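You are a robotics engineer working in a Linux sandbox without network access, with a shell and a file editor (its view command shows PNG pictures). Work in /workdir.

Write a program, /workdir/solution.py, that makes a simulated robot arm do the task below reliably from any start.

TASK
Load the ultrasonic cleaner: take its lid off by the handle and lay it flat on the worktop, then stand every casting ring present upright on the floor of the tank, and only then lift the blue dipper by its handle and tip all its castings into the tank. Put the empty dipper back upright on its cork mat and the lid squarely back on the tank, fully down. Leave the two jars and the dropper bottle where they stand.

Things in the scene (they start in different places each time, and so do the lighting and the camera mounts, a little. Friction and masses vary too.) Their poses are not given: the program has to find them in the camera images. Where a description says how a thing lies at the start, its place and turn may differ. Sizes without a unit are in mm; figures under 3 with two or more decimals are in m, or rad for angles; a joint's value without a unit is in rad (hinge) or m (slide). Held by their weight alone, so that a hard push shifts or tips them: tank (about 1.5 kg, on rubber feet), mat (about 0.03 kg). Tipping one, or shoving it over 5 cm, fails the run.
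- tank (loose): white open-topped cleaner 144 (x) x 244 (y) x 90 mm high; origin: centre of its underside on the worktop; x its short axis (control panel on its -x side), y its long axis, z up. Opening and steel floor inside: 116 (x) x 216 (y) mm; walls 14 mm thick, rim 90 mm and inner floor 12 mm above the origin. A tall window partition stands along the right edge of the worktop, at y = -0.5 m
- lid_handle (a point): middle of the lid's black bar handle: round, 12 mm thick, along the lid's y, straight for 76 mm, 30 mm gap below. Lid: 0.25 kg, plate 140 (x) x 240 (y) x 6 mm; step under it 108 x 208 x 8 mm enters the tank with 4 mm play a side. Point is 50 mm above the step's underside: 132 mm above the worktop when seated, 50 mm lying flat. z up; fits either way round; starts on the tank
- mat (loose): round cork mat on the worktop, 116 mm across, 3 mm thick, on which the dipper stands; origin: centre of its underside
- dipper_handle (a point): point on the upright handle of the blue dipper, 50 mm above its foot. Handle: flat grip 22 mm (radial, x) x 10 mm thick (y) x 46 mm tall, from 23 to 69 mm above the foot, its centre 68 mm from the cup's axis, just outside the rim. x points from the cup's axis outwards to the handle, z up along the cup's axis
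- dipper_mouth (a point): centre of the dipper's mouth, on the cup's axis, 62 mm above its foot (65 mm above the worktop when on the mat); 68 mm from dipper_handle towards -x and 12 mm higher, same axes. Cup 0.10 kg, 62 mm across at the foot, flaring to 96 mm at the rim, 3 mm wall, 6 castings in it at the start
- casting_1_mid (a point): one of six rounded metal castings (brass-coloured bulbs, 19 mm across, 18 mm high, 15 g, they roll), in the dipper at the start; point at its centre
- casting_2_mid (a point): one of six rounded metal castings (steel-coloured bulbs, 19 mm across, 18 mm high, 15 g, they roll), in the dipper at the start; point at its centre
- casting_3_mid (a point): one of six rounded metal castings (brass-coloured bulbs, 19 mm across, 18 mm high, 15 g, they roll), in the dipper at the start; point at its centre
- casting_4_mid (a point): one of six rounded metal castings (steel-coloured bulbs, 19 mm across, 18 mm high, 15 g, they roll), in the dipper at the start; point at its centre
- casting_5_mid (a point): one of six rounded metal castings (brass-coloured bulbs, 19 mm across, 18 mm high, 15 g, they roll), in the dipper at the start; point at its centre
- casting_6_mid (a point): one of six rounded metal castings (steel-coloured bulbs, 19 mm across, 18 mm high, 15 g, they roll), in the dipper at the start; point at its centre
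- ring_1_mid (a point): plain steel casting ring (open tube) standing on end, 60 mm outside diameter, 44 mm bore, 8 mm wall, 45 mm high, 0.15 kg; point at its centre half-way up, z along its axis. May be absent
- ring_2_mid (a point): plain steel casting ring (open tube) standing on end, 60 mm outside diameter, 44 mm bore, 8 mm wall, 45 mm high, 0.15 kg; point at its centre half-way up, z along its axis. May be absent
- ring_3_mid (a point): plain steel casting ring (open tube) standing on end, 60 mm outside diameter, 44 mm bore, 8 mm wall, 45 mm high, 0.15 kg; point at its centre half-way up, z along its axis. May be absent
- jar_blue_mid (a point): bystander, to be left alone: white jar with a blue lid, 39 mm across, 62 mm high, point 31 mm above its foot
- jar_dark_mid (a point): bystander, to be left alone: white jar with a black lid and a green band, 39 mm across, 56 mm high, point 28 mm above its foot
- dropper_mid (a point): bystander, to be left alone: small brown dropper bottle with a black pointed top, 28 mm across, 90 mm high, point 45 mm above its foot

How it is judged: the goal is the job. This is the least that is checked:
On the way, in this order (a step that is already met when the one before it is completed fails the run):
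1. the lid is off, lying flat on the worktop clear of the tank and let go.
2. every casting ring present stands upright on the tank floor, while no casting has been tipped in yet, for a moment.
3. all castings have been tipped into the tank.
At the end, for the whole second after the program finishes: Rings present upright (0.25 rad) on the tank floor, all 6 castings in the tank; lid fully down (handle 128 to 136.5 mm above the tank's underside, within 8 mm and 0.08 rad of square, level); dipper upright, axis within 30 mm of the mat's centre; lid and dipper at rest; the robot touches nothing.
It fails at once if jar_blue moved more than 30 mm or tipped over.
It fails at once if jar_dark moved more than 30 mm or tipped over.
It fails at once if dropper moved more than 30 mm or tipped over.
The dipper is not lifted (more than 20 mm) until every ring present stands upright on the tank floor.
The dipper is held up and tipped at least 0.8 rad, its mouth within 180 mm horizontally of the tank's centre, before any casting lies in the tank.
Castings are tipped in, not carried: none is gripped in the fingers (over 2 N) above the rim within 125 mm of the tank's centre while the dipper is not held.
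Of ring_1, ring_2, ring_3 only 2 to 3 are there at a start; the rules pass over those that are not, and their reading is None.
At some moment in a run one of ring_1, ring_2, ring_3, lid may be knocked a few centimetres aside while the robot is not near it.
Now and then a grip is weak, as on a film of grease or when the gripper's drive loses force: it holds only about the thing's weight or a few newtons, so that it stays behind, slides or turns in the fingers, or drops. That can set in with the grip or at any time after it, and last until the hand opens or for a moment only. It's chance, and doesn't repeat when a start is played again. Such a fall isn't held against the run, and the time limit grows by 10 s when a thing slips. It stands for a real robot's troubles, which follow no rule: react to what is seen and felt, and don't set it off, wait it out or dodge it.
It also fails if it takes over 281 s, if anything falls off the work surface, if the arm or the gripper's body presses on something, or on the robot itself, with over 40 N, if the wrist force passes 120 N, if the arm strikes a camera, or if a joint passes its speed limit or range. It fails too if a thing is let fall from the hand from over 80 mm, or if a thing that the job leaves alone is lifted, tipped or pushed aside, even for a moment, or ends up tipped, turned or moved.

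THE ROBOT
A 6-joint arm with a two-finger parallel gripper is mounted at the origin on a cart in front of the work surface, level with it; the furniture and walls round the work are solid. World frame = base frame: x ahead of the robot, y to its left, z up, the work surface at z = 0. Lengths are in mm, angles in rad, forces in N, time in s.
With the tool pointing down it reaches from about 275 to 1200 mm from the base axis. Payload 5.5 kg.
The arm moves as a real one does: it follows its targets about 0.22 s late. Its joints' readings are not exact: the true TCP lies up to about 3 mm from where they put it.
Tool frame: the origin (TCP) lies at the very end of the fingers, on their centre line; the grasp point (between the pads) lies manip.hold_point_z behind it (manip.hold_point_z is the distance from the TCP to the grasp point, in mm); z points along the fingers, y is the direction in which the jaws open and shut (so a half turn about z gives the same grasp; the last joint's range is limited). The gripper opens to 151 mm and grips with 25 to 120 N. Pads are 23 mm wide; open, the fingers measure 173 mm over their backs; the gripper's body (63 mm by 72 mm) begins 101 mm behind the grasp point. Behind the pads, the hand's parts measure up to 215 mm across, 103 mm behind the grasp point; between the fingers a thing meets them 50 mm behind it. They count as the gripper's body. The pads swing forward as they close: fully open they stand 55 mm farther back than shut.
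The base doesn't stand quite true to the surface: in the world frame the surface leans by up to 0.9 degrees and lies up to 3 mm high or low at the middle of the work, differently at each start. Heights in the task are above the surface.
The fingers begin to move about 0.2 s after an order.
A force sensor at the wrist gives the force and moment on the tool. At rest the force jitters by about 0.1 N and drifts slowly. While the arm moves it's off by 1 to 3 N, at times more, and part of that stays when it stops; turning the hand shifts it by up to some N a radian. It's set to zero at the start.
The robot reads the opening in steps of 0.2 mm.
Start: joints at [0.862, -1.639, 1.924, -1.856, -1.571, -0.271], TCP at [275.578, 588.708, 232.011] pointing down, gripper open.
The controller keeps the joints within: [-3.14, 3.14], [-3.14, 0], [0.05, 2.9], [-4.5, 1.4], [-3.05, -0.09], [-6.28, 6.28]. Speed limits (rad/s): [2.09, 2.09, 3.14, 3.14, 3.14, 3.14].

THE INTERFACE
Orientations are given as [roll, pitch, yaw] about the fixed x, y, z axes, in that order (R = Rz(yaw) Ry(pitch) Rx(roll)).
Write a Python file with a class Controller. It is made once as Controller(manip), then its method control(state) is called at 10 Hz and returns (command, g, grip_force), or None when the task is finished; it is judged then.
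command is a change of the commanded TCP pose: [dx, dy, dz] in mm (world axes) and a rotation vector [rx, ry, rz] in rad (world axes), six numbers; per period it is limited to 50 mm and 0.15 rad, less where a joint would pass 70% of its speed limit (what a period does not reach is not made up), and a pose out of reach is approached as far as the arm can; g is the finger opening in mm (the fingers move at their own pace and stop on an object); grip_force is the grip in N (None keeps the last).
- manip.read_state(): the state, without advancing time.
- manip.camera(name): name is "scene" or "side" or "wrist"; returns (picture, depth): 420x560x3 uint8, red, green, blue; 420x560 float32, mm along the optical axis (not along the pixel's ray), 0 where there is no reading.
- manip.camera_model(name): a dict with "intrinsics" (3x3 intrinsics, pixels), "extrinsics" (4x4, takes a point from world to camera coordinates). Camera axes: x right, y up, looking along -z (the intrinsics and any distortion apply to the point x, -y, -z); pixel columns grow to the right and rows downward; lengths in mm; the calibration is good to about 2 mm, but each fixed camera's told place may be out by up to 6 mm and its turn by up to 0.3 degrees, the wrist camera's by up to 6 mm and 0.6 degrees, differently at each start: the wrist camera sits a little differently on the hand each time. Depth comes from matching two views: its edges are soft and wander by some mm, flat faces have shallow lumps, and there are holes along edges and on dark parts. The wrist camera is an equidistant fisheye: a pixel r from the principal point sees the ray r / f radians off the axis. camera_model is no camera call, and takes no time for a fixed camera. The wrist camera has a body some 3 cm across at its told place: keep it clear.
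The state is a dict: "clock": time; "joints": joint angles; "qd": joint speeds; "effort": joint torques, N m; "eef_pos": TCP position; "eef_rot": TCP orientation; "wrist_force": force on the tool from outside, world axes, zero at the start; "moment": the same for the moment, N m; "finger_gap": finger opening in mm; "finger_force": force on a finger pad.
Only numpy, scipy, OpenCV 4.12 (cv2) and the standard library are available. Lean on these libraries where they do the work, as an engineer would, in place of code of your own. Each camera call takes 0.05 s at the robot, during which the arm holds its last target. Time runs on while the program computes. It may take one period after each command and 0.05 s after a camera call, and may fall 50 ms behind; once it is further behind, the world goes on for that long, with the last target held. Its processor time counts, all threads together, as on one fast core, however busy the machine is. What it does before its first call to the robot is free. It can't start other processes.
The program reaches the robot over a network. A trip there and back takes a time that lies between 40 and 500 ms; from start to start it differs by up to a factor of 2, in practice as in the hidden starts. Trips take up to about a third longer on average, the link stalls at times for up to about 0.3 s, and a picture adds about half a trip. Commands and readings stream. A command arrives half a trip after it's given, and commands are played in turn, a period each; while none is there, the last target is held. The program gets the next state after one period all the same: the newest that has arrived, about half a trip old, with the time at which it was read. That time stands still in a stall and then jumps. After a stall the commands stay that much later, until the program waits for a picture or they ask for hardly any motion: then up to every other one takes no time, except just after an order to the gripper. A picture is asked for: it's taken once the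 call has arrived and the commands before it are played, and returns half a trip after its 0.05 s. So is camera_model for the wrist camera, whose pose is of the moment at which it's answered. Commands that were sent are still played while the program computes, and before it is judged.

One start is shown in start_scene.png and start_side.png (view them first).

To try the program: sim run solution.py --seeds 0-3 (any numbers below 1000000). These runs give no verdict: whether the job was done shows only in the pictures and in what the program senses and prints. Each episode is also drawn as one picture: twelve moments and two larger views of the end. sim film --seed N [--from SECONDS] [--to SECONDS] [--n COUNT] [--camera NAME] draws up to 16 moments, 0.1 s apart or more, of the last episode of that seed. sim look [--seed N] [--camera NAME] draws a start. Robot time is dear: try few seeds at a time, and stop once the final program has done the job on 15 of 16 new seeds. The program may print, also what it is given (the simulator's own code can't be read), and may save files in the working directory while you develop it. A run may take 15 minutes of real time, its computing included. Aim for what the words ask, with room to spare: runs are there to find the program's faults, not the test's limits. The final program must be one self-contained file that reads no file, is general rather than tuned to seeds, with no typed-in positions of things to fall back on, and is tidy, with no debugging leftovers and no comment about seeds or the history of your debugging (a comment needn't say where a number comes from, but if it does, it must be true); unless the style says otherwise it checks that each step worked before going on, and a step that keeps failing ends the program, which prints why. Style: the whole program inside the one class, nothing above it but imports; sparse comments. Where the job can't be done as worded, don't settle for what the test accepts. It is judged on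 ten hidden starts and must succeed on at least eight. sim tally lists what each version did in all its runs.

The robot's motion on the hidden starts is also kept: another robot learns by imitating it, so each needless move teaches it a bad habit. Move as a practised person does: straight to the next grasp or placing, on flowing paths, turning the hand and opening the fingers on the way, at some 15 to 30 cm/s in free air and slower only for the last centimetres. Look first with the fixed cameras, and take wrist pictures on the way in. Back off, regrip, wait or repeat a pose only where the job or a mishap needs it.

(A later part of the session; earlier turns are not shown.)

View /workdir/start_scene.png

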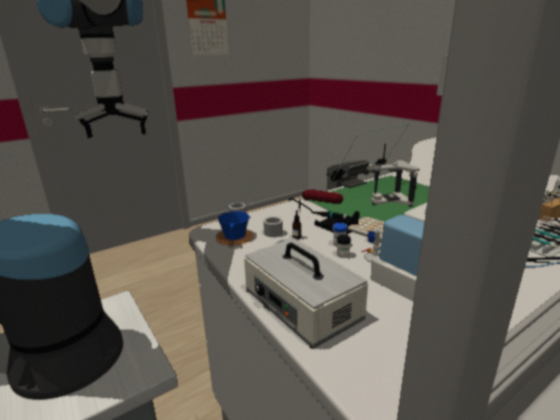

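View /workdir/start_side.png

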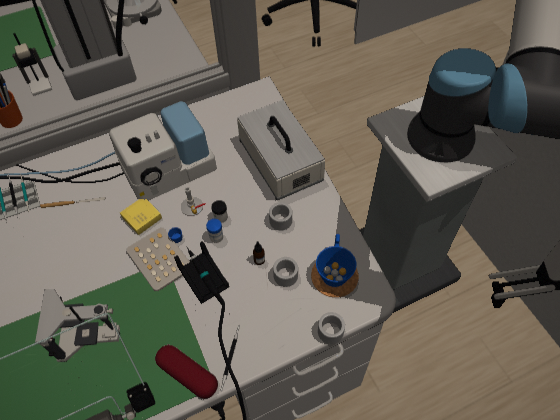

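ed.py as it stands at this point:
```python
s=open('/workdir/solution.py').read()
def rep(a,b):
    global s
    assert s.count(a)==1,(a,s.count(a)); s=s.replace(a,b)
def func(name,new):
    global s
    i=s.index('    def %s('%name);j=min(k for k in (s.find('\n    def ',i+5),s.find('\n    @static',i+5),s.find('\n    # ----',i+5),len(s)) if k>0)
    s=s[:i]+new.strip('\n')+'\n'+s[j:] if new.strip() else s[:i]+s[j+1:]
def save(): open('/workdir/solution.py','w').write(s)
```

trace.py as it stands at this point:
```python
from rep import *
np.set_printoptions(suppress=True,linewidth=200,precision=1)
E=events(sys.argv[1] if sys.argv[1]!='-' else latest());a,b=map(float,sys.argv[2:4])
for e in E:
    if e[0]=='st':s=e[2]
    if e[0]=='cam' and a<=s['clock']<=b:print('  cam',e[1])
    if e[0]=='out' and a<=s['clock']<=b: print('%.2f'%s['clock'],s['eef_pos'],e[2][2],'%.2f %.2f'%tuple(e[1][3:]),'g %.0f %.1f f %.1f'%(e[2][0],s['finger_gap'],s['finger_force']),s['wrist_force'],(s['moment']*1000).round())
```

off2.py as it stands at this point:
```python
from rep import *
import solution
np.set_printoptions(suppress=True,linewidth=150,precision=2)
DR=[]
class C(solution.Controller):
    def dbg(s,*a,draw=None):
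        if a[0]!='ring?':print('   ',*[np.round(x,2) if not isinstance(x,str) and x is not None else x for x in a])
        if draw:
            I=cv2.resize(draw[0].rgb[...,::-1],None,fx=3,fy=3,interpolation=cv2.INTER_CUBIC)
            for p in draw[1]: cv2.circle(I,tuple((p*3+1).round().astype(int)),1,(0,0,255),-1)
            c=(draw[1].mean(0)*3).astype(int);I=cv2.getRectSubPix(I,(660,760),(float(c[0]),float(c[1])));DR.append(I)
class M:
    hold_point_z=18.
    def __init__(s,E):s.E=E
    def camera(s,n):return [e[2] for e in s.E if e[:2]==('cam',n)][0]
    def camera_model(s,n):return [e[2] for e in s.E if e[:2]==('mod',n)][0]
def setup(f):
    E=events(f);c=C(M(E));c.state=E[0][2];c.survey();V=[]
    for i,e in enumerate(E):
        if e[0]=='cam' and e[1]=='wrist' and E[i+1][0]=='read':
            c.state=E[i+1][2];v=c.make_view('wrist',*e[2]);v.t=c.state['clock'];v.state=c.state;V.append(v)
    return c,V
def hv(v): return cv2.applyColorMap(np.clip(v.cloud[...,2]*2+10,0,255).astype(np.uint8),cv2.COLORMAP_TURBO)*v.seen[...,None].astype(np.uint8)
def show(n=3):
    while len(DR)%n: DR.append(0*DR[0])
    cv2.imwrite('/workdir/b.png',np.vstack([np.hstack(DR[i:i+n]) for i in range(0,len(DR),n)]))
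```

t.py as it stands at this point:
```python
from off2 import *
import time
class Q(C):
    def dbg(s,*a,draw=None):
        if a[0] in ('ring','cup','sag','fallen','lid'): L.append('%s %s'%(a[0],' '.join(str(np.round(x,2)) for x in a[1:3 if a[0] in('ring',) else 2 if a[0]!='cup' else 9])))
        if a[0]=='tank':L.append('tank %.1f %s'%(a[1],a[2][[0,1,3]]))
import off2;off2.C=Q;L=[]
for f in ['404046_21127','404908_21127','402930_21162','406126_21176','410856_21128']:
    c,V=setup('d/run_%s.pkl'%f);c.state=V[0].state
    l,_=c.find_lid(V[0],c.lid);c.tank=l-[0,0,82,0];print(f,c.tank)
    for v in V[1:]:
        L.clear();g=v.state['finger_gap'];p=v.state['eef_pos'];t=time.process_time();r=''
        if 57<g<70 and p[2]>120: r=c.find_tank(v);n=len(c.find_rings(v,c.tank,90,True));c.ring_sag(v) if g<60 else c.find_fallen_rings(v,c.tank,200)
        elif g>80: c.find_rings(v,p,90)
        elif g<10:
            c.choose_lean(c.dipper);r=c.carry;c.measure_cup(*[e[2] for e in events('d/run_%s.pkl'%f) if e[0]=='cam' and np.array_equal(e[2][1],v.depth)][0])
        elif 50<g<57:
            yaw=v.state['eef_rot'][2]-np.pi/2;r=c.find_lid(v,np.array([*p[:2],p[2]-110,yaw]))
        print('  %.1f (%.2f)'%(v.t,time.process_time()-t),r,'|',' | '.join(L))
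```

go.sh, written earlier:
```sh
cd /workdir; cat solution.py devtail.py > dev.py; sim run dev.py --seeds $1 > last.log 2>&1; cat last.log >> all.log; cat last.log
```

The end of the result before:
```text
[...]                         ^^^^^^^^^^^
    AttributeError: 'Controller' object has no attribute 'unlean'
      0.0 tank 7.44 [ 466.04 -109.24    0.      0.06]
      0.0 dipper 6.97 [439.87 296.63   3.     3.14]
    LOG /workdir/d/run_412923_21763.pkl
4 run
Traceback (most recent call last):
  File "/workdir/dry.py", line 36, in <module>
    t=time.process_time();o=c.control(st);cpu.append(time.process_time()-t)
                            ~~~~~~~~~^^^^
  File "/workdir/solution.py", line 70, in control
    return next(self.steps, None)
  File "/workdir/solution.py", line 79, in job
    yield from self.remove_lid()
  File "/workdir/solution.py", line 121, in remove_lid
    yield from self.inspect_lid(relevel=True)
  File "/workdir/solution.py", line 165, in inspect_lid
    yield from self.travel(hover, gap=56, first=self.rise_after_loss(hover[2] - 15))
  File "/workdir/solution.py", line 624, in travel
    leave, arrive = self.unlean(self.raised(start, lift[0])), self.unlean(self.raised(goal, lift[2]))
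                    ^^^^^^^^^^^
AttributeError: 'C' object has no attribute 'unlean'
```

```bash
cd /workdir; python3 - <<'E'
from ed import *
rep("    def elbow_room(self, poses):",'''    def unlean(self, pose):
        """A leaning pose tipped forward, if need be, to keep the elbow off the wall behind the robot."""
        if pose[4] == 0:
            return pose
        tried = pose - np.outer(np.arange(0, 0.5, 0.03), [0, 0, 0, 0, 1])
        return tried[np.minimum(self.elbow_room(tried), 5).argmax()]

    def elbow_room(self, poses):''')
save()
E
wc -l solution.py; grep -o 'def [a-z_]*' solution.py | sort | uniq -d
export OMP_NUM_THREADS=1 OPENBLAS_NUM_THREADS=1; python3 dry.py | paste - - | cut -c1-200 | awk '$7<0 || !/Done/'
```

```text
1325 solution.py
def pixels
def residuals
Done at 49.6 s	1 elbow -6 arm 128 q5 -1.84 -1.5 q6 2.6 qd 0.49 zmax 222 cpu [0.06 0.32 0.62] lean 0.37 pour [518.22  54.55 217.85   0.25  -1.38] [ 437.5 -272.5]
Done at 45.4 s	4 elbow -8 arm 117 q5 -1.83 -1.55 q6 2.2 qd 0.51 zmax 219 cpu [0.06 0.32 0.65] lean 0.33 pour [429.12 -60.85 218.56  -0.05  -1.42] [ 457.5 -287.5]
Done at 52.3 s	8 elbow -4 arm 85 q5 -2.43 -1.55 q6 3.0 qd 0.46 zmax 268 cpu [0.06 0.33 0.65] lean 0.21 pour [ 446.93 -130.98  220.71    0.85   -1.54] [1077.5 -132.5]
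Done at 51.0 s	9 elbow -1 arm 63 q5 -2.51 -1.48 q6 2.3 qd 0.52 zmax 222 cpu [0.06 0.31 0.64] lean 0.13 pour [521.74 -25.88 222.15   1.15  -1.62] [ 467.5 -287.5]
Done at 58.1 s	15 elbow -3 arm 106 q5 -2.4 -1.36 q6 2.8 qd 0.45 zmax 270 cpu [0.06 0.33 0.66] lean 0.29 pour [ 417.8  -114.32  219.28    0.85   -1.46] [1067.5 -122.5]
Done at 53.2 s	17 elbow -22 arm 131 q5 -2.33 -1.53 q6 2.4 qd 0.51 zmax 274 cpu [0.09 0.34 0.63] lean 0.41 pour [ 493.7  -218.16  217.15    0.55   -1.34] [1052.5 -157.5]
Done at 49.8 s	24 elbow -1 arm 131 q5 -1.75 -1.53 q6 2.4 qd 0.47 zmax 220 cpu [0.08 0.4  0.79] lean 0.25 pour [519.29 -13.52 219.99  -0.05  -1.5 ] [ 482.5 -297.5]
Done at 48.9 s	26 elbow -7 arm 72 q5 -1.84 -1.54 q6 2.4 qd 0.51 zmax 223 cpu [0.06 0.35 0.77] lean 0.17 pour [394.21  62.8  221.43   0.25  -1.58] [ 442.5 -212.5]
```

```bash
cd /workdir; export OMP_NUM_THREADS=1 OPENBLAS_NUM_THREADS=1; cat >> dry.py <<'E'
if len(sys.argv)>1:
    e=c.elbow_room(P)
    for k in np.where(e<0)[0]: print(k,P[k],e[k].round())
E
python3 dry.py 17; python3 dry.py 4;python3 dry.py 26; sh go.sh 0,3,4,8 | grep -v ' ring [0-9]'
```

```text
Done at 53.2 s
17 elbow -22 arm 131 q5 -2.33 -1.53 q6 2.4 qd 0.51 zmax 274 cpu [0.14 0.49 0.96] lean 0.41 pour [ 493.7  -218.16  217.15    0.55   -1.34] [1052.5 -157.5]
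336 [416.53 117.53  98.44  -0.91   0.35] -4.0
337 [424.86  99.44 107.22  -0.85   0.32] -6.0
338 [433.2   81.34 115.98  -0.78   0.29] -9.0
339 [441.53  63.23 124.74  -0.71   0.26] -18.0
340 [449.86  45.13 133.49  -0.64   0.23] -18.0
341 [458.2   27.03 142.25  -0.57   0.2 ] -10.0
410 [463.54  15.41 151.39  -0.53   0.18] -4.0
411 [455.15  33.64 143.95  -0.6    0.21] -16.0
412 [446.77  51.86 136.52  -0.66   0.24] -22.0
413 [438.38  70.08 129.08  -0.73   0.27] -20.0
414 [429.99  88.3  121.65  -0.8    0.3 ] -9.0
415 [421.6  106.53 114.22  -0.87   0.33] -14.0
416 [413.59 123.92 106.39  -0.94   0.36] -10.0
Done at 45.4 s
4 elbow -8 arm 117 q5 -1.83 -1.55 q6 2.2 qd 0.51 zmax 219 cpu [0.08 0.42 0.88] lean 0.33 pour [429.12 -60.85 218.56  -0.05  -1.42] [ 457.5 -287.5]
287 [412.24 270.17  66.08   0.     0.31] -2.0
288 [412.24 270.17  76.39   0.     0.28] -6.0
289 [412.24 270.17  92.51   0.     0.23] -8.0
290 [412.19 269.84 113.76  -0.     0.17] -5.0
291 [411.54 265.38 132.66  -0.     0.12] -0.0
360 [412.24 270.17  98.9    0.     0.19] -0.0
Done at 48.9 s
26 elbow -7 arm 72 q5 -1.84 -1.54 q6 2.4 qd 0.51 zmax 223 cpu [0.08 0.48 0.93] lean 0.17 pour [394.21  62.8  221.43   0.25  -1.58] [ 442.5 -212.5]
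21 [424.19 100.61 194.51   1.58   0.  ] -1.0
22 [423.12  83.58 193.12   1.6    0.  ] -5.0
23 [422.48  73.42 192.28   1.6    0.  ] -7.0
24 [422.26  69.96 192.     1.61   0.  ] -7.0
25 [422.26  69.96 192.     1.61   0.  ] -7.0
26 [422.26  69.96 192.     1.61   0.  ] -7.0
27 [422.26  69.96 192.     1.61   0.  ] -7.0
28 [422.26  69.96 192.     1.61   0.  ] -7.0
29 [422.26  69.96 189.12   1.61   0.  ] -7.0
30 [422.26  69.96 180.78   1.61   0.  ] -4.0
329 [375.34 275.51  57.26   0.     0.17] -1.0
330 [375.34 275.51  57.26   0.     0.17] -1.0
331 [375.34 275.51  57.26   0.     0.17] -1.0
332 [375.34 275.51  57.26   0.     0.17] -1.0
333 [375.34 275.51  60.13   0.     0.16] -1.0
334 [375.34 275.48  65.71   0.     0.15] -1.0
335 [375.23 274.92  76.53   0.     0.12] -1.0
482 [422.26  69.96 179.     1.61   0.  ] -4.0
483 [422.26  69.96 188.69   1.61   0.  ] -6.0
484 [422.26  69.96 192.     1.61   0.  ] -7.0
485 [422.26  69.96 192.     1.61   0.  ] -7.0
486 [422.26  69.96 192.     1.61   0.  ] -7.0
487 [422.26  69.96 192.     1.61   0.  ] -7.0
488 [422.26  69.96 192.     1.61   0.  ] -7.0
seed 0: ran (45.79 s, 3.57 s of it while the program computed)
  peaks (forces smoothed over 0.04 s; joint_speed as a share of its limit): {'wrist_N': 12.62, 'joint_speed': 0.36}
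  printed:
      0.0 tank 8.02 [503.38 -94.06   0.    -0.15]
      0.0 dipper 8.52 [529.33 222.58   3.     2.51]
    LOG /workdir/d/run_397403_21985.pkl
    INJECT [['drop', 12, 1, 45, 4, 25, 0], ['tumble', 2]]
      4.9 lid 3.68 [ 8.    4.    0.   -0.13] [0. 0. 1.] [503.38 -94.06  82.  ]
      INJECT drop at [ 498.9  -136.84  148.16    1.1     0.  ]
      7.7 WEAK gap 19.0 f 0.0 [ 500.73 -133.06  146.65] [-0.73  0.55  0.57]
      7.8 WEAK gap 25.0 f 0.0 [ 497.09 -146.52  148.2 ] [0.11 0.67 0.32]
      7.9 WEAK gap 25.0 f 0.0 [ 493.27 -160.23  149.3 ] [0.69 0.83 0.52]
      8.0 WEAK gap 25.0 f 0.0 [ 489.39 -174.09  150.21] [-1.06 -0.53 -0.18]
      8.1 WEAK gap 18.6 f 0.0 [ 486.17 -185.69  150.88] [ 0.2   0.95 -0.3 ]
      8.2 WEAK gap 0.8 f 0.0 [ 481.6  -201.94  151.69] [0.05 0.82 0.29]
    8.2 s: the lid slipped out
      9.8 lid 8.66 [18.   64.    0.   -0.47] [0. 0. 1.] [ 481.63 -199.89   82.  ]
      9.8 lid 4.38 [-10.    -6.     0.    -0.45] [0. 0. 1.] [ 510.1  -131.76   90.55]
      12.8 WEAK gap 0.4 f 0.0 [ 499.24 -143.49  149.67] [-0.21  0.23 -0.22]
    12.8 s: the lid slipped out
      12.9 WEAK gap 0.0 f 0.0 [ 497.1  -151.46  161.9 ] [0.34 0.42 0.16]
      13.0 WEAK gap 0.0 f 0.0 [ 494.58 -160.53  169.65] [ 0.34 -1.22  0.35]
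      13.1 WEAK gap 0.0 f 0.0 [ 492.   -169.48  175.99] [-0.16 -1.12  0.71]
      14.2 lid 8.65 [ 2.    6.    0.   -0.45] [0. 0. 1.] [ 499.26 -141.47   82.  ]
      14.2 lid 3.94 [-12.   -26.     0.    -0.45] [-0.  0.  1.] [ 513.39 -111.2    90.63]
      27.3 tank 2.58 [510.24 -90.99  66.    -0.13]
      27.3 sag 0.47
      35.8 WEAK gap 65.3 f 0.0 [555.18 377.89  53.5 ] [-0.13 -0.08 -0.44]
      35.9 WEAK gap 74.9 f 0.0 [555.27 377.94  53.64] [-0.43 -0.23 -0.44]
      36.0 WEAK gap 75.1 f 0.0 [555.28 377.93  53.68] [-0.43 -0.42 -0.41]
      36.1 WEAK gap 75.1 f 0.0 [555.3  377.93  53.68] [-0.33 -0.32 -0.4 ]
      36.2 WEAK gap 75.1 f 0.0 [555.3  377.93  53.7 ] [-0.45 -0.34 -0.36]
      36.2 WEAK gap 75.1 f 0.0 [555.3  377.93  53.71] [-0.35 -0.37 -0.29]
    38.2 s: a ring slipped out
      39.4 fallen 10.4 [447.65 314.88   0.     2.81] 24.67
      39.4 fallen 14.1 [623.15 286.88   0.     0.15] 24.98
      39.4 fallen 9.55 [689.65 252.38   0.     1.51] 28.96
      39.4 fallen 99.0 [ 414.74 -187.99   12.     -0.3 ] 99.0
      39.4 fallen 99.0 [ 414.74 -187.99   12.     -0.3 ] 99.0
      39.4 fallen 99.0 [ 414.74 -187.99   12.     -0.3 ] 99.0
      43.0 tank 2.43 [511.74 -90.99  66.    -0.13]
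      43.0 fallen 27.81 [ 355.23 -183.93    0.      0.3 ] 23.75
      43.0 fallen 13.49 [710.73  25.07   0.     1.96] 26.14
      43.0 fallen 31.17 [ 360.73 -125.43    0.      0.3 ] 26.65
      43.0 fallen 11.74 [588.73 -80.43  12.    -0.12] 19.77
      43.0 fallen 10.59 [ 580.73 -144.43   12.     -0.12] 22.15
      43.0 fallen 11.85 [437.23 -75.93  12.    -0.12] 22.53
      43.0 fallen 9.87 [664.79 441.1    0.     2.75] 21.77
      43.0 fallen 11.03 [755.29 442.6    0.     2.93] 21.65
      43.0 fallen 10.97 [823.29 438.6    0.     2.99] 14.93
      43.0 fallen 8.66 [440.73 -46.43  12.     2.81] 10.53
      43.0 fallen 12.4 [ 572.73 -137.93   12.      1.51] 20.13
      43.0 fallen 12.39 [579.23 -87.93  12.     1.57] 23.27
    Stopped at 42.8 s: a ring is neither standing in the tank nor to be seen
seed 3: ran (96.94 s, 3.86 s of it while the program computed)
  peaks (forces smoothed over 0.04 s; joint_speed as a share of its limit): {'wrist_N': 39.56, 'joint_speed': 0.48}
  printed:
      0.0 tank 6.83 [466.17 -78.59   0.    -0.02]
      0.0 dipper 8.93 [455.43 210.75   3.     3.14]
    LOG /workdir/d/run_404908_21986.pkl
    INJECT [['shove', 2, -35], ['drop', 10, 1, -10, 1, 13, 0]]
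      5.1 lid 4.0 [-2.    0.    0.   -0.04] [0. 0. 1.] [466.17 -78.59  82.  ]
      18.6 tank 2.7 [461.73 -79.24  66.    -0.05]
      18.6 sag 0.53
      27.5 tank 2.68 [463.23 -80.74  66.    -0.04]
      27.5 sag 0.59
      38.5 tank 2.73 [464.73 -74.74  66.    -0.04]
      38.5 sag 0.76
    38.5 s: the rings in the tank leave no room
      46.0 tank 2.61 [464.67 -78.19  66.    -0.05]
      59.6 tank 2.57 [464.49 -78.06  66.    -0.05]
      59.6 sag 0.85
      63.3 tank 2.49 [464.49 -78.06  66.    -0.05]
      66.6 dipper 4.47 [453.93 213.75   3.     3.24]
      INJECT drop at [387.66 207.75  44.22   0.09   0.13]
      69.2 WEAK gap 12.9 f 0.0 [386.84 207.21  40.36] [ 0.17 -0.13  0.93]
      69.7 cup [  0.14 -66.19  44.4 ] [  0.14 -66.19  44.4 ] 1 0.62 597
    69.7 s: the dipper slipped in the fingers
      72.3 dipper 5.84 [466.04 215.43   3.     3.25]
      75.2 cup [  0.17 -66.29  32.47] [  0.17 -65.95  32.26] 1 0.56 659
      79.9 cup [  0.14 -67.53  31.89] [  0.17 -65.95  32.26] 1 0.52 0
      88.1 lid 4.68 [-10.    30.     0.    -1.65] [0. 0. 1.] [ 452.5 -307.5    0. ]
      94.8 lid 3.76 [ 0.    0.    0.   -0.05] [0. 0. 1.] [464.59 -76.8   82.  ]
      94.8 seated [ 0.29 -0.19 81.67  0.  ] [95.34 96.69 97.61]
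      94.8 dipper 9.12 [457.54 209.52   3.     3.14]
    Done at 94.8 s
seed 4: stopped at 39.30 s: the arm or the gripper's body pressed on something with over 40 N (arm forearm on head_visor_c0) (39.3 s, 1.77 s of it while the program computed)
  peaks (forces smoothed over 0.04 s; joint_speed as a share of its limit): {'wrist_N': 12.12, 'joint_speed': 0.44}
  printed:
      0.0 tank 7.47 [455.43 -61.26   0.    -0.09]
      0.0 dipper 9.59 [475.41 270.17   3.     3.14]
    LOG /workdir/d/run_410856_21985.pkl
    INJECT [['topple', 1, -0.9]]
      4.9 lid 4.13 [ 2.    6.    0.   -0.11] [0. 0. 1.] [455.43 -61.26  82.  ]
      16.7 tank 3.24 [456.26 -56.71  66.    -0.11]
      16.7 sag 1.23
      29.1 tank 2.85 [457.76 -56.71  66.    -0.12]
      29.1 sag 1.9
      32.4 tank 2.78 [457.76 -55.21  66.    -0.11]
      35.9 dipper 4.87 [478.41 276.17   3.     3.06]
      38.6 cup [  0.41 -62.37  34.37] [  0.41 -61.83  33.49] 1 0.57 528
seed 8: stopped at 15.67 s: the program stopped with an error, or used up its computing time (15.67 s, 0.86 s of it while the program computed)
  peaks (forces smoothed over 0.04 s; joint_speed as a share of its limit): {'wrist_N': 6.57, 'joint_speed': 0.28}
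  printed:
    Traceback (most recent call last):
      File "/workdir/dev.py", line 1349, in control
        o=super().control(st)
      File "/workdir/dev.py", line 70, in control
        return next(self.steps, None)
      File "/workdir/dev.py", line 80, in job
        yield from self.load_rings()
      File "/workdir/dev.py", line 221, in load_rings
        picked = yield from self.pick_ring(self.rings.pop(0))
                 ^^^^^^^^^^^^^^^^^^^^^^^^^^^^^^^^^^^^^^^^^^^^
      File "/workdir/dev.py", line 251, in pick_ring
        found = found[np.linalg.norm(found[0][:2] - other[:2]) < 20:]
                ~~~~~^^^^^^^^^^^^^^^^^^^^^^^^^^^^^^^^^^^^^^^^^^^^^^^^
    TypeError: slice indices must be integers or None or have an __index__ method
      0.0 tank 7.44 [ 466.04 -109.24    0.      0.06]
      0.0 dipper 6.97 [439.87 296.63   3.     3.14]
    LOG /workdir/d/run_412923_21985.pkl
    INJECT [['drop', 10, 1, 60, 1, 12, 0]]
      5.0 lid 3.75 [-2.    2.    0.    0.04] [0. 0. 1.] [ 466.04 -109.24   82.  ]
seed 0 drawn, picture: /workdir/pics/film_47_0.png
seed 3 drawn, picture: /workdir/pics/film_47_3.png
seed 4 drawn, picture: /workdir/pics/film_47_4.png
seed 8 drawn, picture: /workdir/pics/film_47_8.png
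4 run
```

```bash
cd /workdir; python3 trace.py d/run_410856_21985.pkl 38.3 40; cat > t.py <<'E'
from off2 import *
for e in events('d/run_410856_21985.pkl')[-12:]:
    if e[0]=='st':q=e[2]['joints'];print(q,612.7*np.cos(q[1])*np.array([np.cos(q[0]),np.sin(q[0])]),181-612.7*np.sin(q[1]))
o=[]
for f in ['414119_20399','404046_21127','406126_21176','404908_21127']:
    c,V=setup('d/run_%s.pkl'%f);print('wall',c.wall)
    v=[v for v in V if v.state['finger_gap']<10][0];c.state=v.state
    v=c.make_view('wrist',v.rgb,v.depth,level=False)
    P=v.cloud[(v.depth>0)&v.solid];col=v.rgb[(v.depth>0)&v.solid];k=(P[:,0]<-100)&(P[:,0]>-450)&(abs(P[:,1])<700)&(P[:,2]>0)&(P[:,2]<1400);P=P[k];col=col[k]
    I=np.zeros((350,350,3),np.uint8);J=I.copy();r=(349-P[:,2]/4).astype(int);cc=((P[:,1]+700)/4).astype(int)
    I[r,cc]=col[:,::-1];J[r,cc]=cv2.applyColorMap(np.clip((P[:,:1]+380)*1.5,0,255).astype(np.uint8),cv2.COLORMAP_TURBO)[:,0]
    for X in (I,J): X[::25,::2]=128;X[::2,::25]=128;X[:,175]=255
    o.append(np.vstack([I,J]))
    k=(P[:,2]>600)&(P[:,0]>-345)&(P[:,0]<-200)&(P[:,1]<150)&(P[:,1]>-300)
    if k.sum()>10:print(np.percentile(P[k],[2,50,98],axis=0))
cv2.imwrite('a.png',cv2.resize(np.hstack(o),None,fx=1.4,fy=1.4))
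E
python3 t.py | grep -v '^   '
```

View /workdir/a.png

View /workdir/pics/film_47_0.png

```text
  cam wrist
38.37 [417.1 280.5  61. ] [417.2 280.4  67.2] -0.09 0.40 g 0 6.1 f 80.7 [ 0.3  0.2 -1.9] [ 154. 1600.   -3.]
38.71 [417.  280.5  64.6] [417.6 279.3  71.4] -0.09 0.38 g 0 6.1 f 80.7 [ 0.1  0.4 -2. ] [ 158. 1636.   -3.]
38.79 [416.9 280.4  64.7] [419.3 273.7  79.4] -0.09 0.34 g 0 6.1 f 80.7 [-0.3  0.5 -2.6] [ 150. 1670.  -10.]
38.83 [416.8 280.4  64.9] [423.1 261.4  90.7] -0.09 0.30 g 0 6.1 f 80.7 [-0.4  0.5 -2.5] [ 166. 1679.    7.]
39.00 [417.1 279.9  68. ] [428.8 242.7 104.4] -0.09 0.25 g 0 6.1 f 80.7 [-0.1  0.4 -1.8] [ 145. 1534.  -10.]
39.10 [417.4 278.9  70.3] [435.2 221.9 117.8] -0.08 0.21 g 0 6.1 f 80.6 [-0.1  0.7 -2.9] [ 227. 1670.   21.]
39.21 [418.7 274.7  75.6] [441.6 200.9 130.9] -0.08 0.17 g 0 6.1 f 80.7 [-1.1  1.8 -2.7] [ 301. 1615.   38.]
[ 0.38 -1.89  2.6  -2.64 -1.75  0.44] [-178.28  -71.93] 762.759878321033
[ 0.38 -1.89  2.6  -2.64 -1.75  0.44] [-178.55  -71.98] 762.6713808858133
[ 0.38 -1.89  2.6  -2.64 -1.75  0.44] [-178.92  -71.98] 762.5558300952981
[ 0.37 -1.9   2.59 -2.61 -1.74  0.44] [-182.96  -71.7 ] 761.3344260348237
[ 0.36 -1.9   2.58 -2.58 -1.73  0.43] [-186.4  -71.2] 760.2974096688122
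[ 0.34 -1.91  2.56 -2.53 -1.71  0.41] [-194.33  -69.18] 757.9313088285172
wall -362.13788
[[-343.94  -56.82  686.43]
 [-305.71  -13.82  714.86]
 [-281.93   29.77  883.  ]]
wall -361.76666
[[-343.55 -107.32  680.17]
 [-294.58  -19.49  707.12]
 [-284.16   34.03  851.55]]
wall -361.3781
[[-343.67 -135.5   676.05]
 [-305.33  -47.71  734.98]
 [-267.95   36.53  850.49]]
wall -361.74493
[[-344.19 -136.8   681.96]
 [-312.88  -49.32  759.6 ]
 [-266.12   32.84  862.32]]
```

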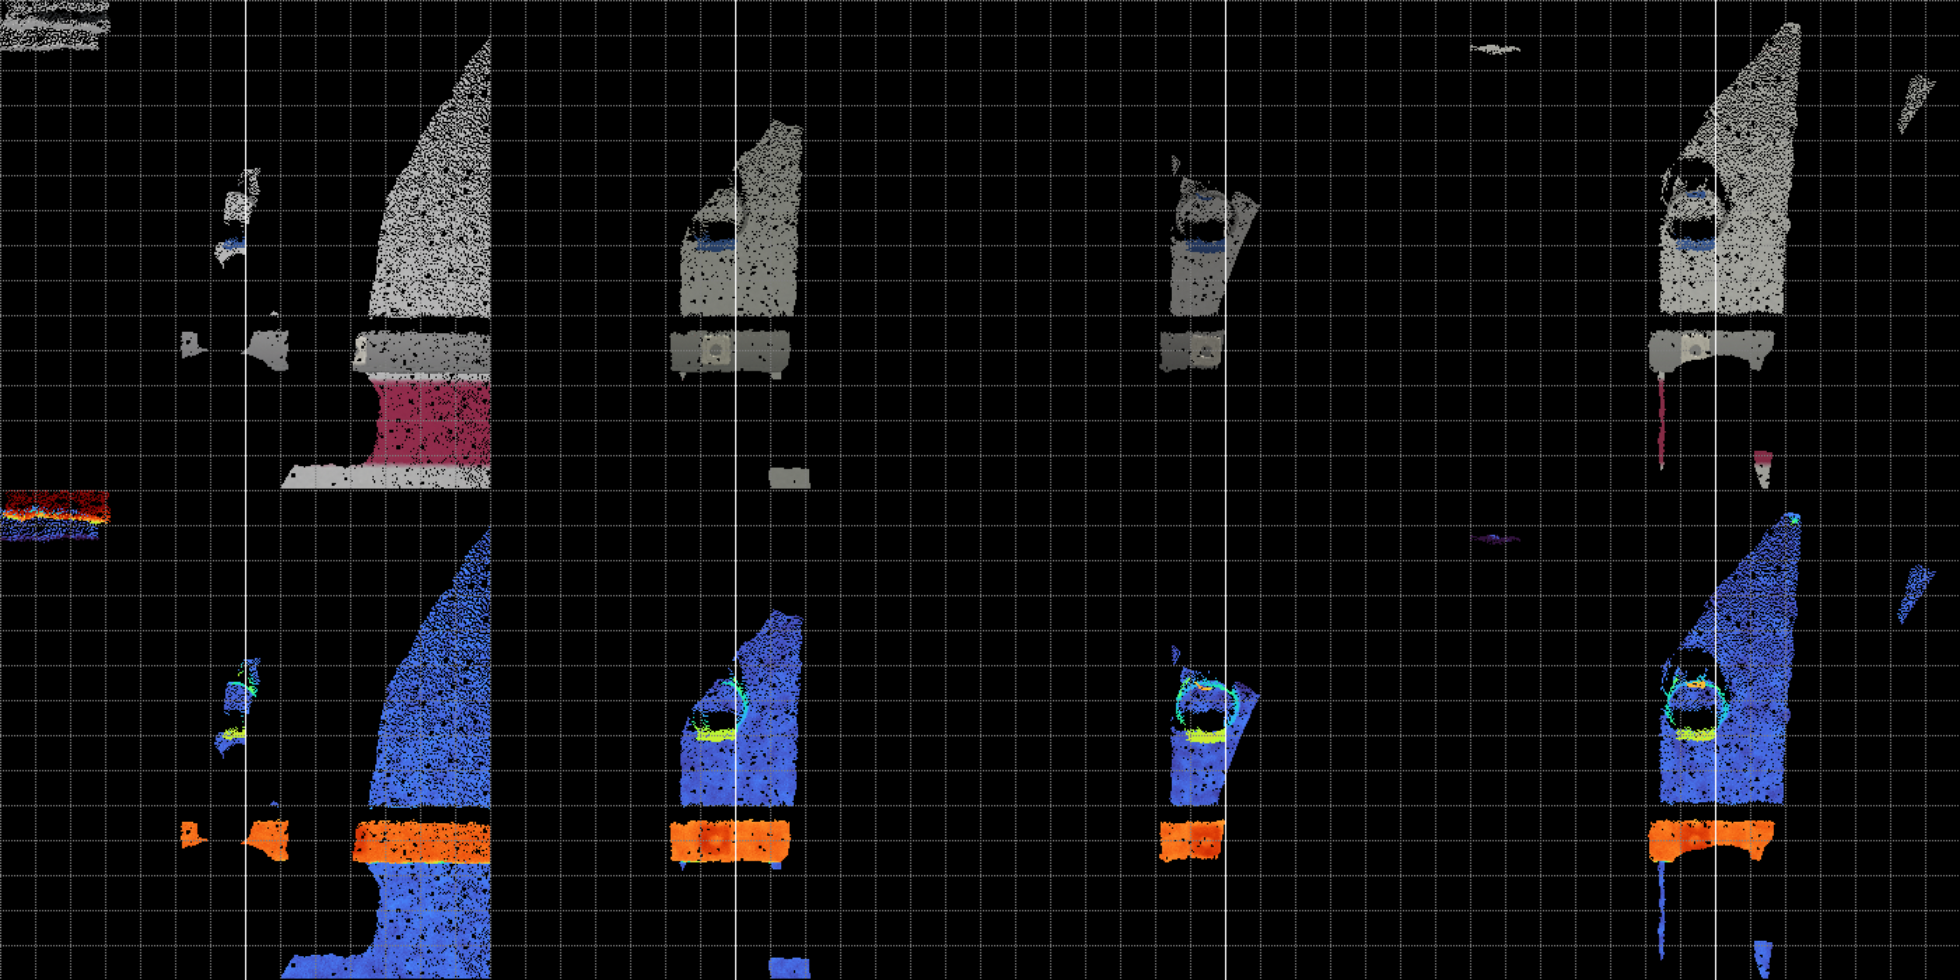

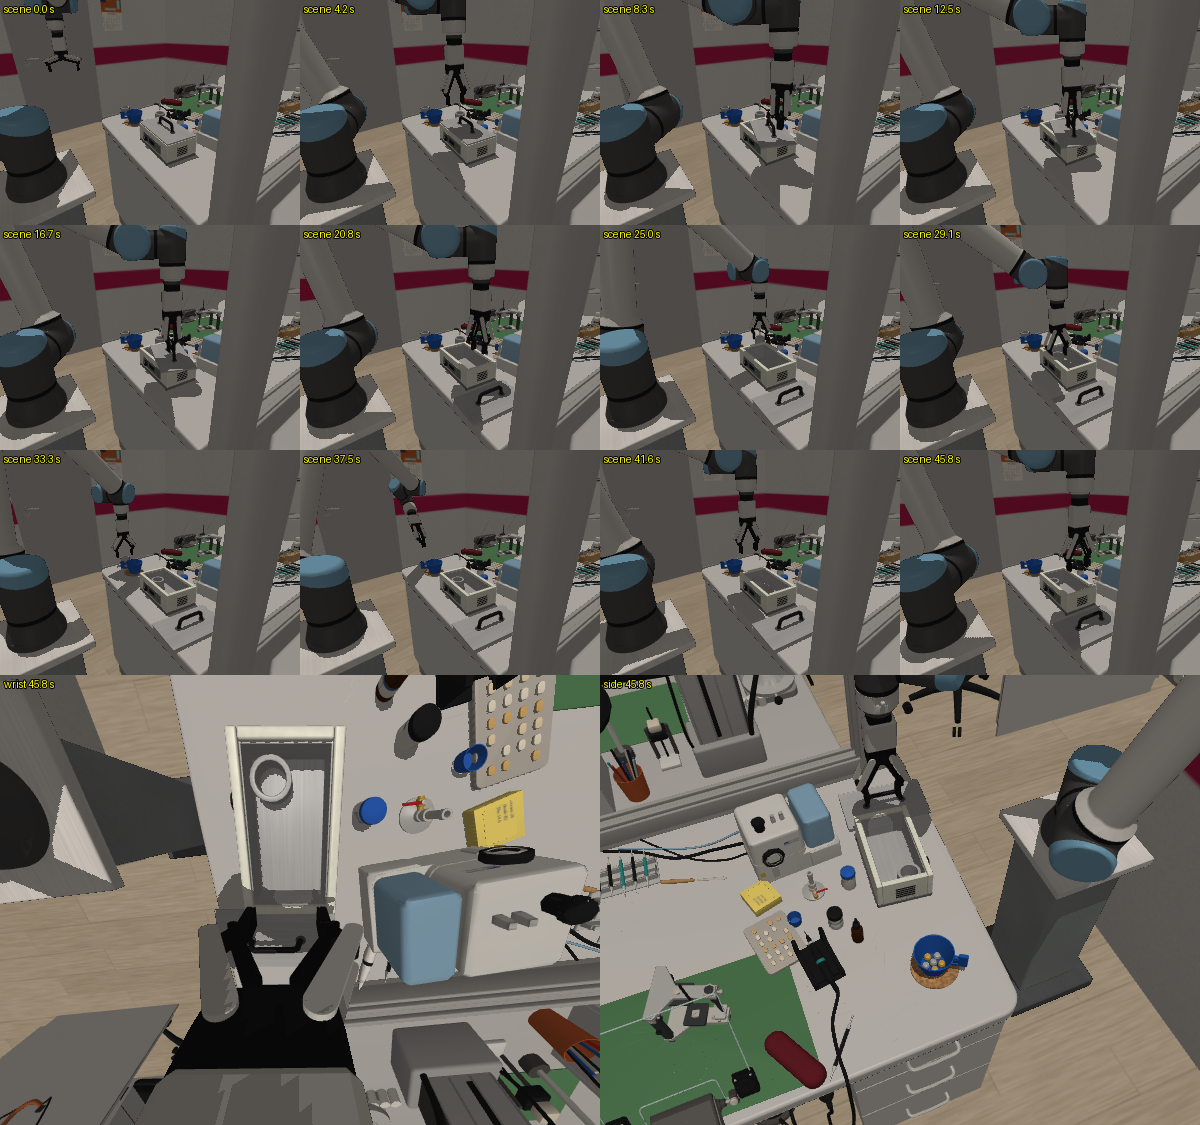

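```bash
cd /workdir; cat > t.py <<'E'
from off2 import *
I=np.full((700,900,3),255,np.uint8);f2=lambda x,y:(int((y+250)*1.5),int((-x)*1.5))
for a in range(-250,350,50):cv2.line(I,f2(0,a),f2(-460,a),(220,220,220));cv2.putText(I,str(a),f2(-10,a),0,.4,(0,0,0))
for a in range(0,460,50):cv2.line(I,f2(-a,-250),f2(-a,350),(220,220,220));cv2.putText(I,str(-a),f2(-a,-250),0,.4,(0,0,0))
for f in sorted(glob.glob('d/run_*')):
    Q=np.array([e[2]['joints'] for e in events(f) if e[0]=='st'])
    if len(Q)<50: continue
    r=612.7*np.cos(Q[:,1]);x=r*np.cos(Q[:,0]);y=r*np.sin(Q[:,0]);z=181-612.7*np.sin(Q[:,1])
    for a,b in zip(x,y):cv2.circle(I,f2(a,b),1,(0,140,0),-1)
    if f.endswith(('410856_21985.pkl','414119_19742.pkl')):cv2.circle(I,f2(x[-1],y[-1]),6,(0,0,255),2)
for f in ['414119_20399','404046_21127','406126_21176','404908_21127']:
    c,V=setup('d/run_%s.pkl'%f)
    v=[v for v in V if v.state['finger_gap']<10][0];c.state=v.state
    v=c.make_view('wrist',v.rgb,v.depth,level=False);P=v.cloud[(v.depth>0)&v.solid];P=P[(P[:,0]<-230)&(P[:,0]>-400)&(abs(P[:,1])<340)&(P[:,2]>300)&(P[:,2]<900)]
    for p in P[::2]:cv2.circle(I,f2(p[0],p[1]),0,(255,0,0) if p[2]>600 else (200,200,0))
cv2.imwrite('a.png',I)
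E
python3 t.py >/dev/null; sim film --seed 4 --from 38.5 --to 39.3 --n 2 --camera side
```

View /workdir/a.png

```text
picture: /workdir/pics/part_6_4.png
```

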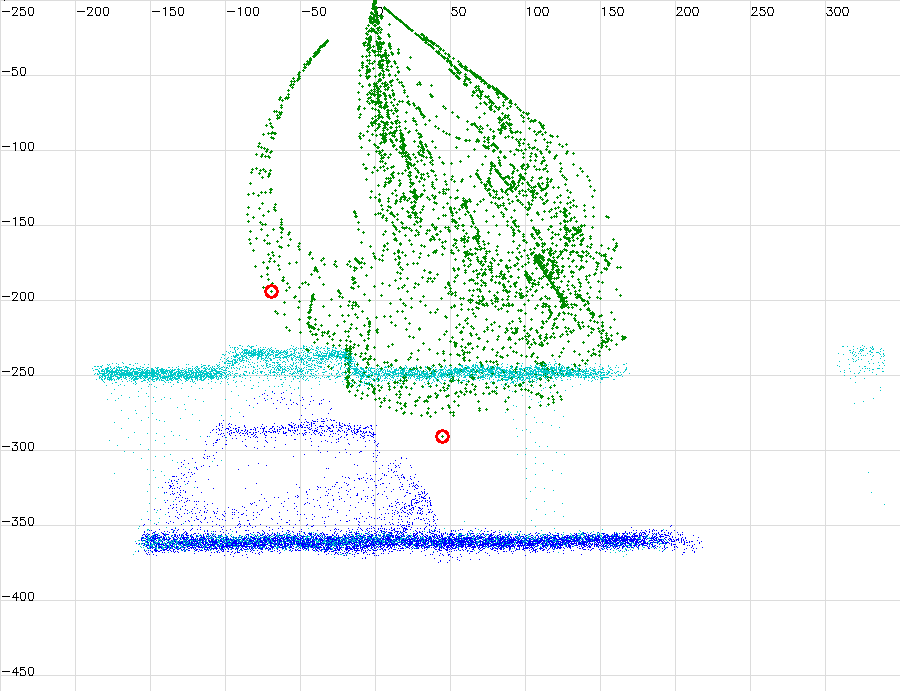

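```bash
cd /workdir; cat > t.py <<'E'
from off2 import *
for f in sorted(glob.glob('d/run_*')):
    S=[e[2] for e in events(f) if e[0]=='st'];Q=np.array([s['joints'] for s in S])
    if len(Q)<200: continue
    c,V=setup(f)
    r=612.7*np.cos(Q[:,1]);P=np.c_[r*np.cos(Q[:,0]),r*np.sin(Q[:,0]),181-612.7*np.sin(Q[:,1]),0*r+1]@np.linalg.inv(c.surface).T
    k=np.argmin(np.hypot(np.maximum(P[:,0]+265,0),np.maximum(P[:,1]+80,0)))
    print(f,S[k]['clock'],P[k,:3],Q[k], 'eff',S[k]['effort'][:3],S[k-5]['effort'][:3])
    for y in (-60,-40,-20,0,20):
        m=P[:,1]<y
        if m.any(): print('  y<%d: x %.0f'%(y,P[m,0].min()),end='')
    print()
for e in events('d/run_410856_21985.pkl')[-22:]:
    if e[0]=='st':print(e[2]['clock'],e[2]['effort'])
E
python3 t.py | grep -v '^    '
```

View /workdir/pics/film_47_4.png

```text
d/run_397403_21985.pkl 2.95 [-214.71  -43.12  752.07] [ 0.23 -1.94  2.18 -1.82 -1.56 -1.03] eff [ -0.95 -10.1  -47.98] [ -1.59 -19.46 -47.62]
  y<-60: x -191  y<-40: x -215  y<-20: x -232  y<0: x -238  y<20: x -241
d/run_402930_21162.pkl 3.0917 [-217.24  -28.47  746.55] [ 0.14 -1.93  2.18 -1.82 -1.57 -1.26] eff [ -1.28 -12.31 -47.55] [ -1.26 -18.94 -47.67]
  y<-60: x -172  y<-40: x -196  y<-20: x -217  y<0: x -239  y<20: x -248
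d/run_404046_21127.pkl 3.15 [-211.51  -32.85  759.78] [ 0.2  -1.93  2.19 -1.83 -1.56 -1.15] eff [ -1.09 -12.09 -47.49] [ -5.51 -21.22 -46.79]
  y<-60: x -163  y<-40: x -199  y<-20: x -223  y<0: x -234  y<20: x -258
d/run_404908_21127.pkl 3.0 [-221.2   -42.14  764.12] [ 0.19 -1.97  2.22 -1.83 -1.57 -1.16] eff [ -0.53  -8.56 -47.76] [ -0.87 -17.92 -47.42]
  y<-60: x -195  y<-40: x -221  y<-20: x -233  y<0: x -250  y<20: x -255
d/run_404908_21986.pkl 3.2667 [-220.38  -43.21  764.36] [ 0.19 -1.97  2.21 -1.83 -1.57 -1.15] eff [ -0.51  -8.72 -47.78] [ -0.69 -18.34 -47.4 ]
  y<-60: x -197  y<-40: x -220  y<-20: x -232  y<0: x -254  y<20: x -259
d/run_406126_21176.pkl 3.3583 [-212.14  -15.65  760.38] [ 0.11 -1.94  2.2  -1.84 -1.56 -1.25] eff [ -0.91 -13.4  -47.08] [ -0.45 -22.21 -46.9 ]
  y<-60: x -112  y<-40: x -170  y<-20: x -199  y<0: x -233  y<20: x -267
d/run_410856_21128.pkl 3.0083 [-220.6   -40.66  742.37] [ 0.18 -1.93  2.18 -1.81 -1.57 -1.13] eff [ -1.24 -10.35 -47.92] [ -1.4  -18.66 -47.69]
  y<-60: x -185  y<-40: x -221  y<-20: x -228  y<0: x -245  y<20: x -250
d/run_410856_21985.pkl 3.1333 [-224.16  -37.05  741.24] [ 0.16 -1.94  2.18 -1.81 -1.57 -1.15] eff [ -1.16 -10.01 -47.89] [ -1.31 -17.82 -47.69]
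  y<-60: x -202  y<-40: x -215  y<-20: x -234  y<0: x -243  y<20: x -253
d/run_414119_19742.pkl 3.4583 [-183.64  -35.17  760.28] [ 0.2  -1.86  2.14 -1.83 -1.57 -1.26] eff [ -0.65 -15.23 -47.93] [ -1.33 -19.61 -47.95]
  y<-60: x -158  y<-40: x -180  y<-20: x -186  y<0: x -186  y<20: x -186
d/run_414119_20399.pkl 41.1 [-232.56  -41.24  742.37] [ 0.18 -1.95  2.51 -2.37 -1.57 -0.01] eff [ -4.34 -14.22 -45.32] [ -0.35  -6.39 -40.8 ]
  y<-60: x -156  y<-40: x -233  y<-20: x -240  y<0: x -249  y<20: x -254
38.0417 [  0.12 -15.96 -41.14  -5.67  -0.76  -0.  ]
38.15 [ -0.06 -12.67 -40.37  -5.67  -0.71   0.  ]
38.2583 [ -0.58  -6.09 -39.04  -6.14  -0.68  -0.01]
38.3667 [ -0.65  -4.61 -39.16  -6.21  -0.68   0.02]
38.7083 [ -0.36  -7.68 -40.71  -5.99  -0.7   -0.  ]
38.7917 [ -1.83  -9.03 -42.55  -5.35  -0.5   -0.09]
38.8333 [ -2.39  -9.39 -42.81  -5.23  -0.47  -0.14]
39.0 [  1.17  -6.72 -39.72  -6.4   -0.82   0.11]
39.1 [ -7.12 -11.2  -45.68  -4.74  -0.28  -0.61]
39.2083 [-10.61 -10.9  -46.43  -4.73  -0.3   -0.97]
```

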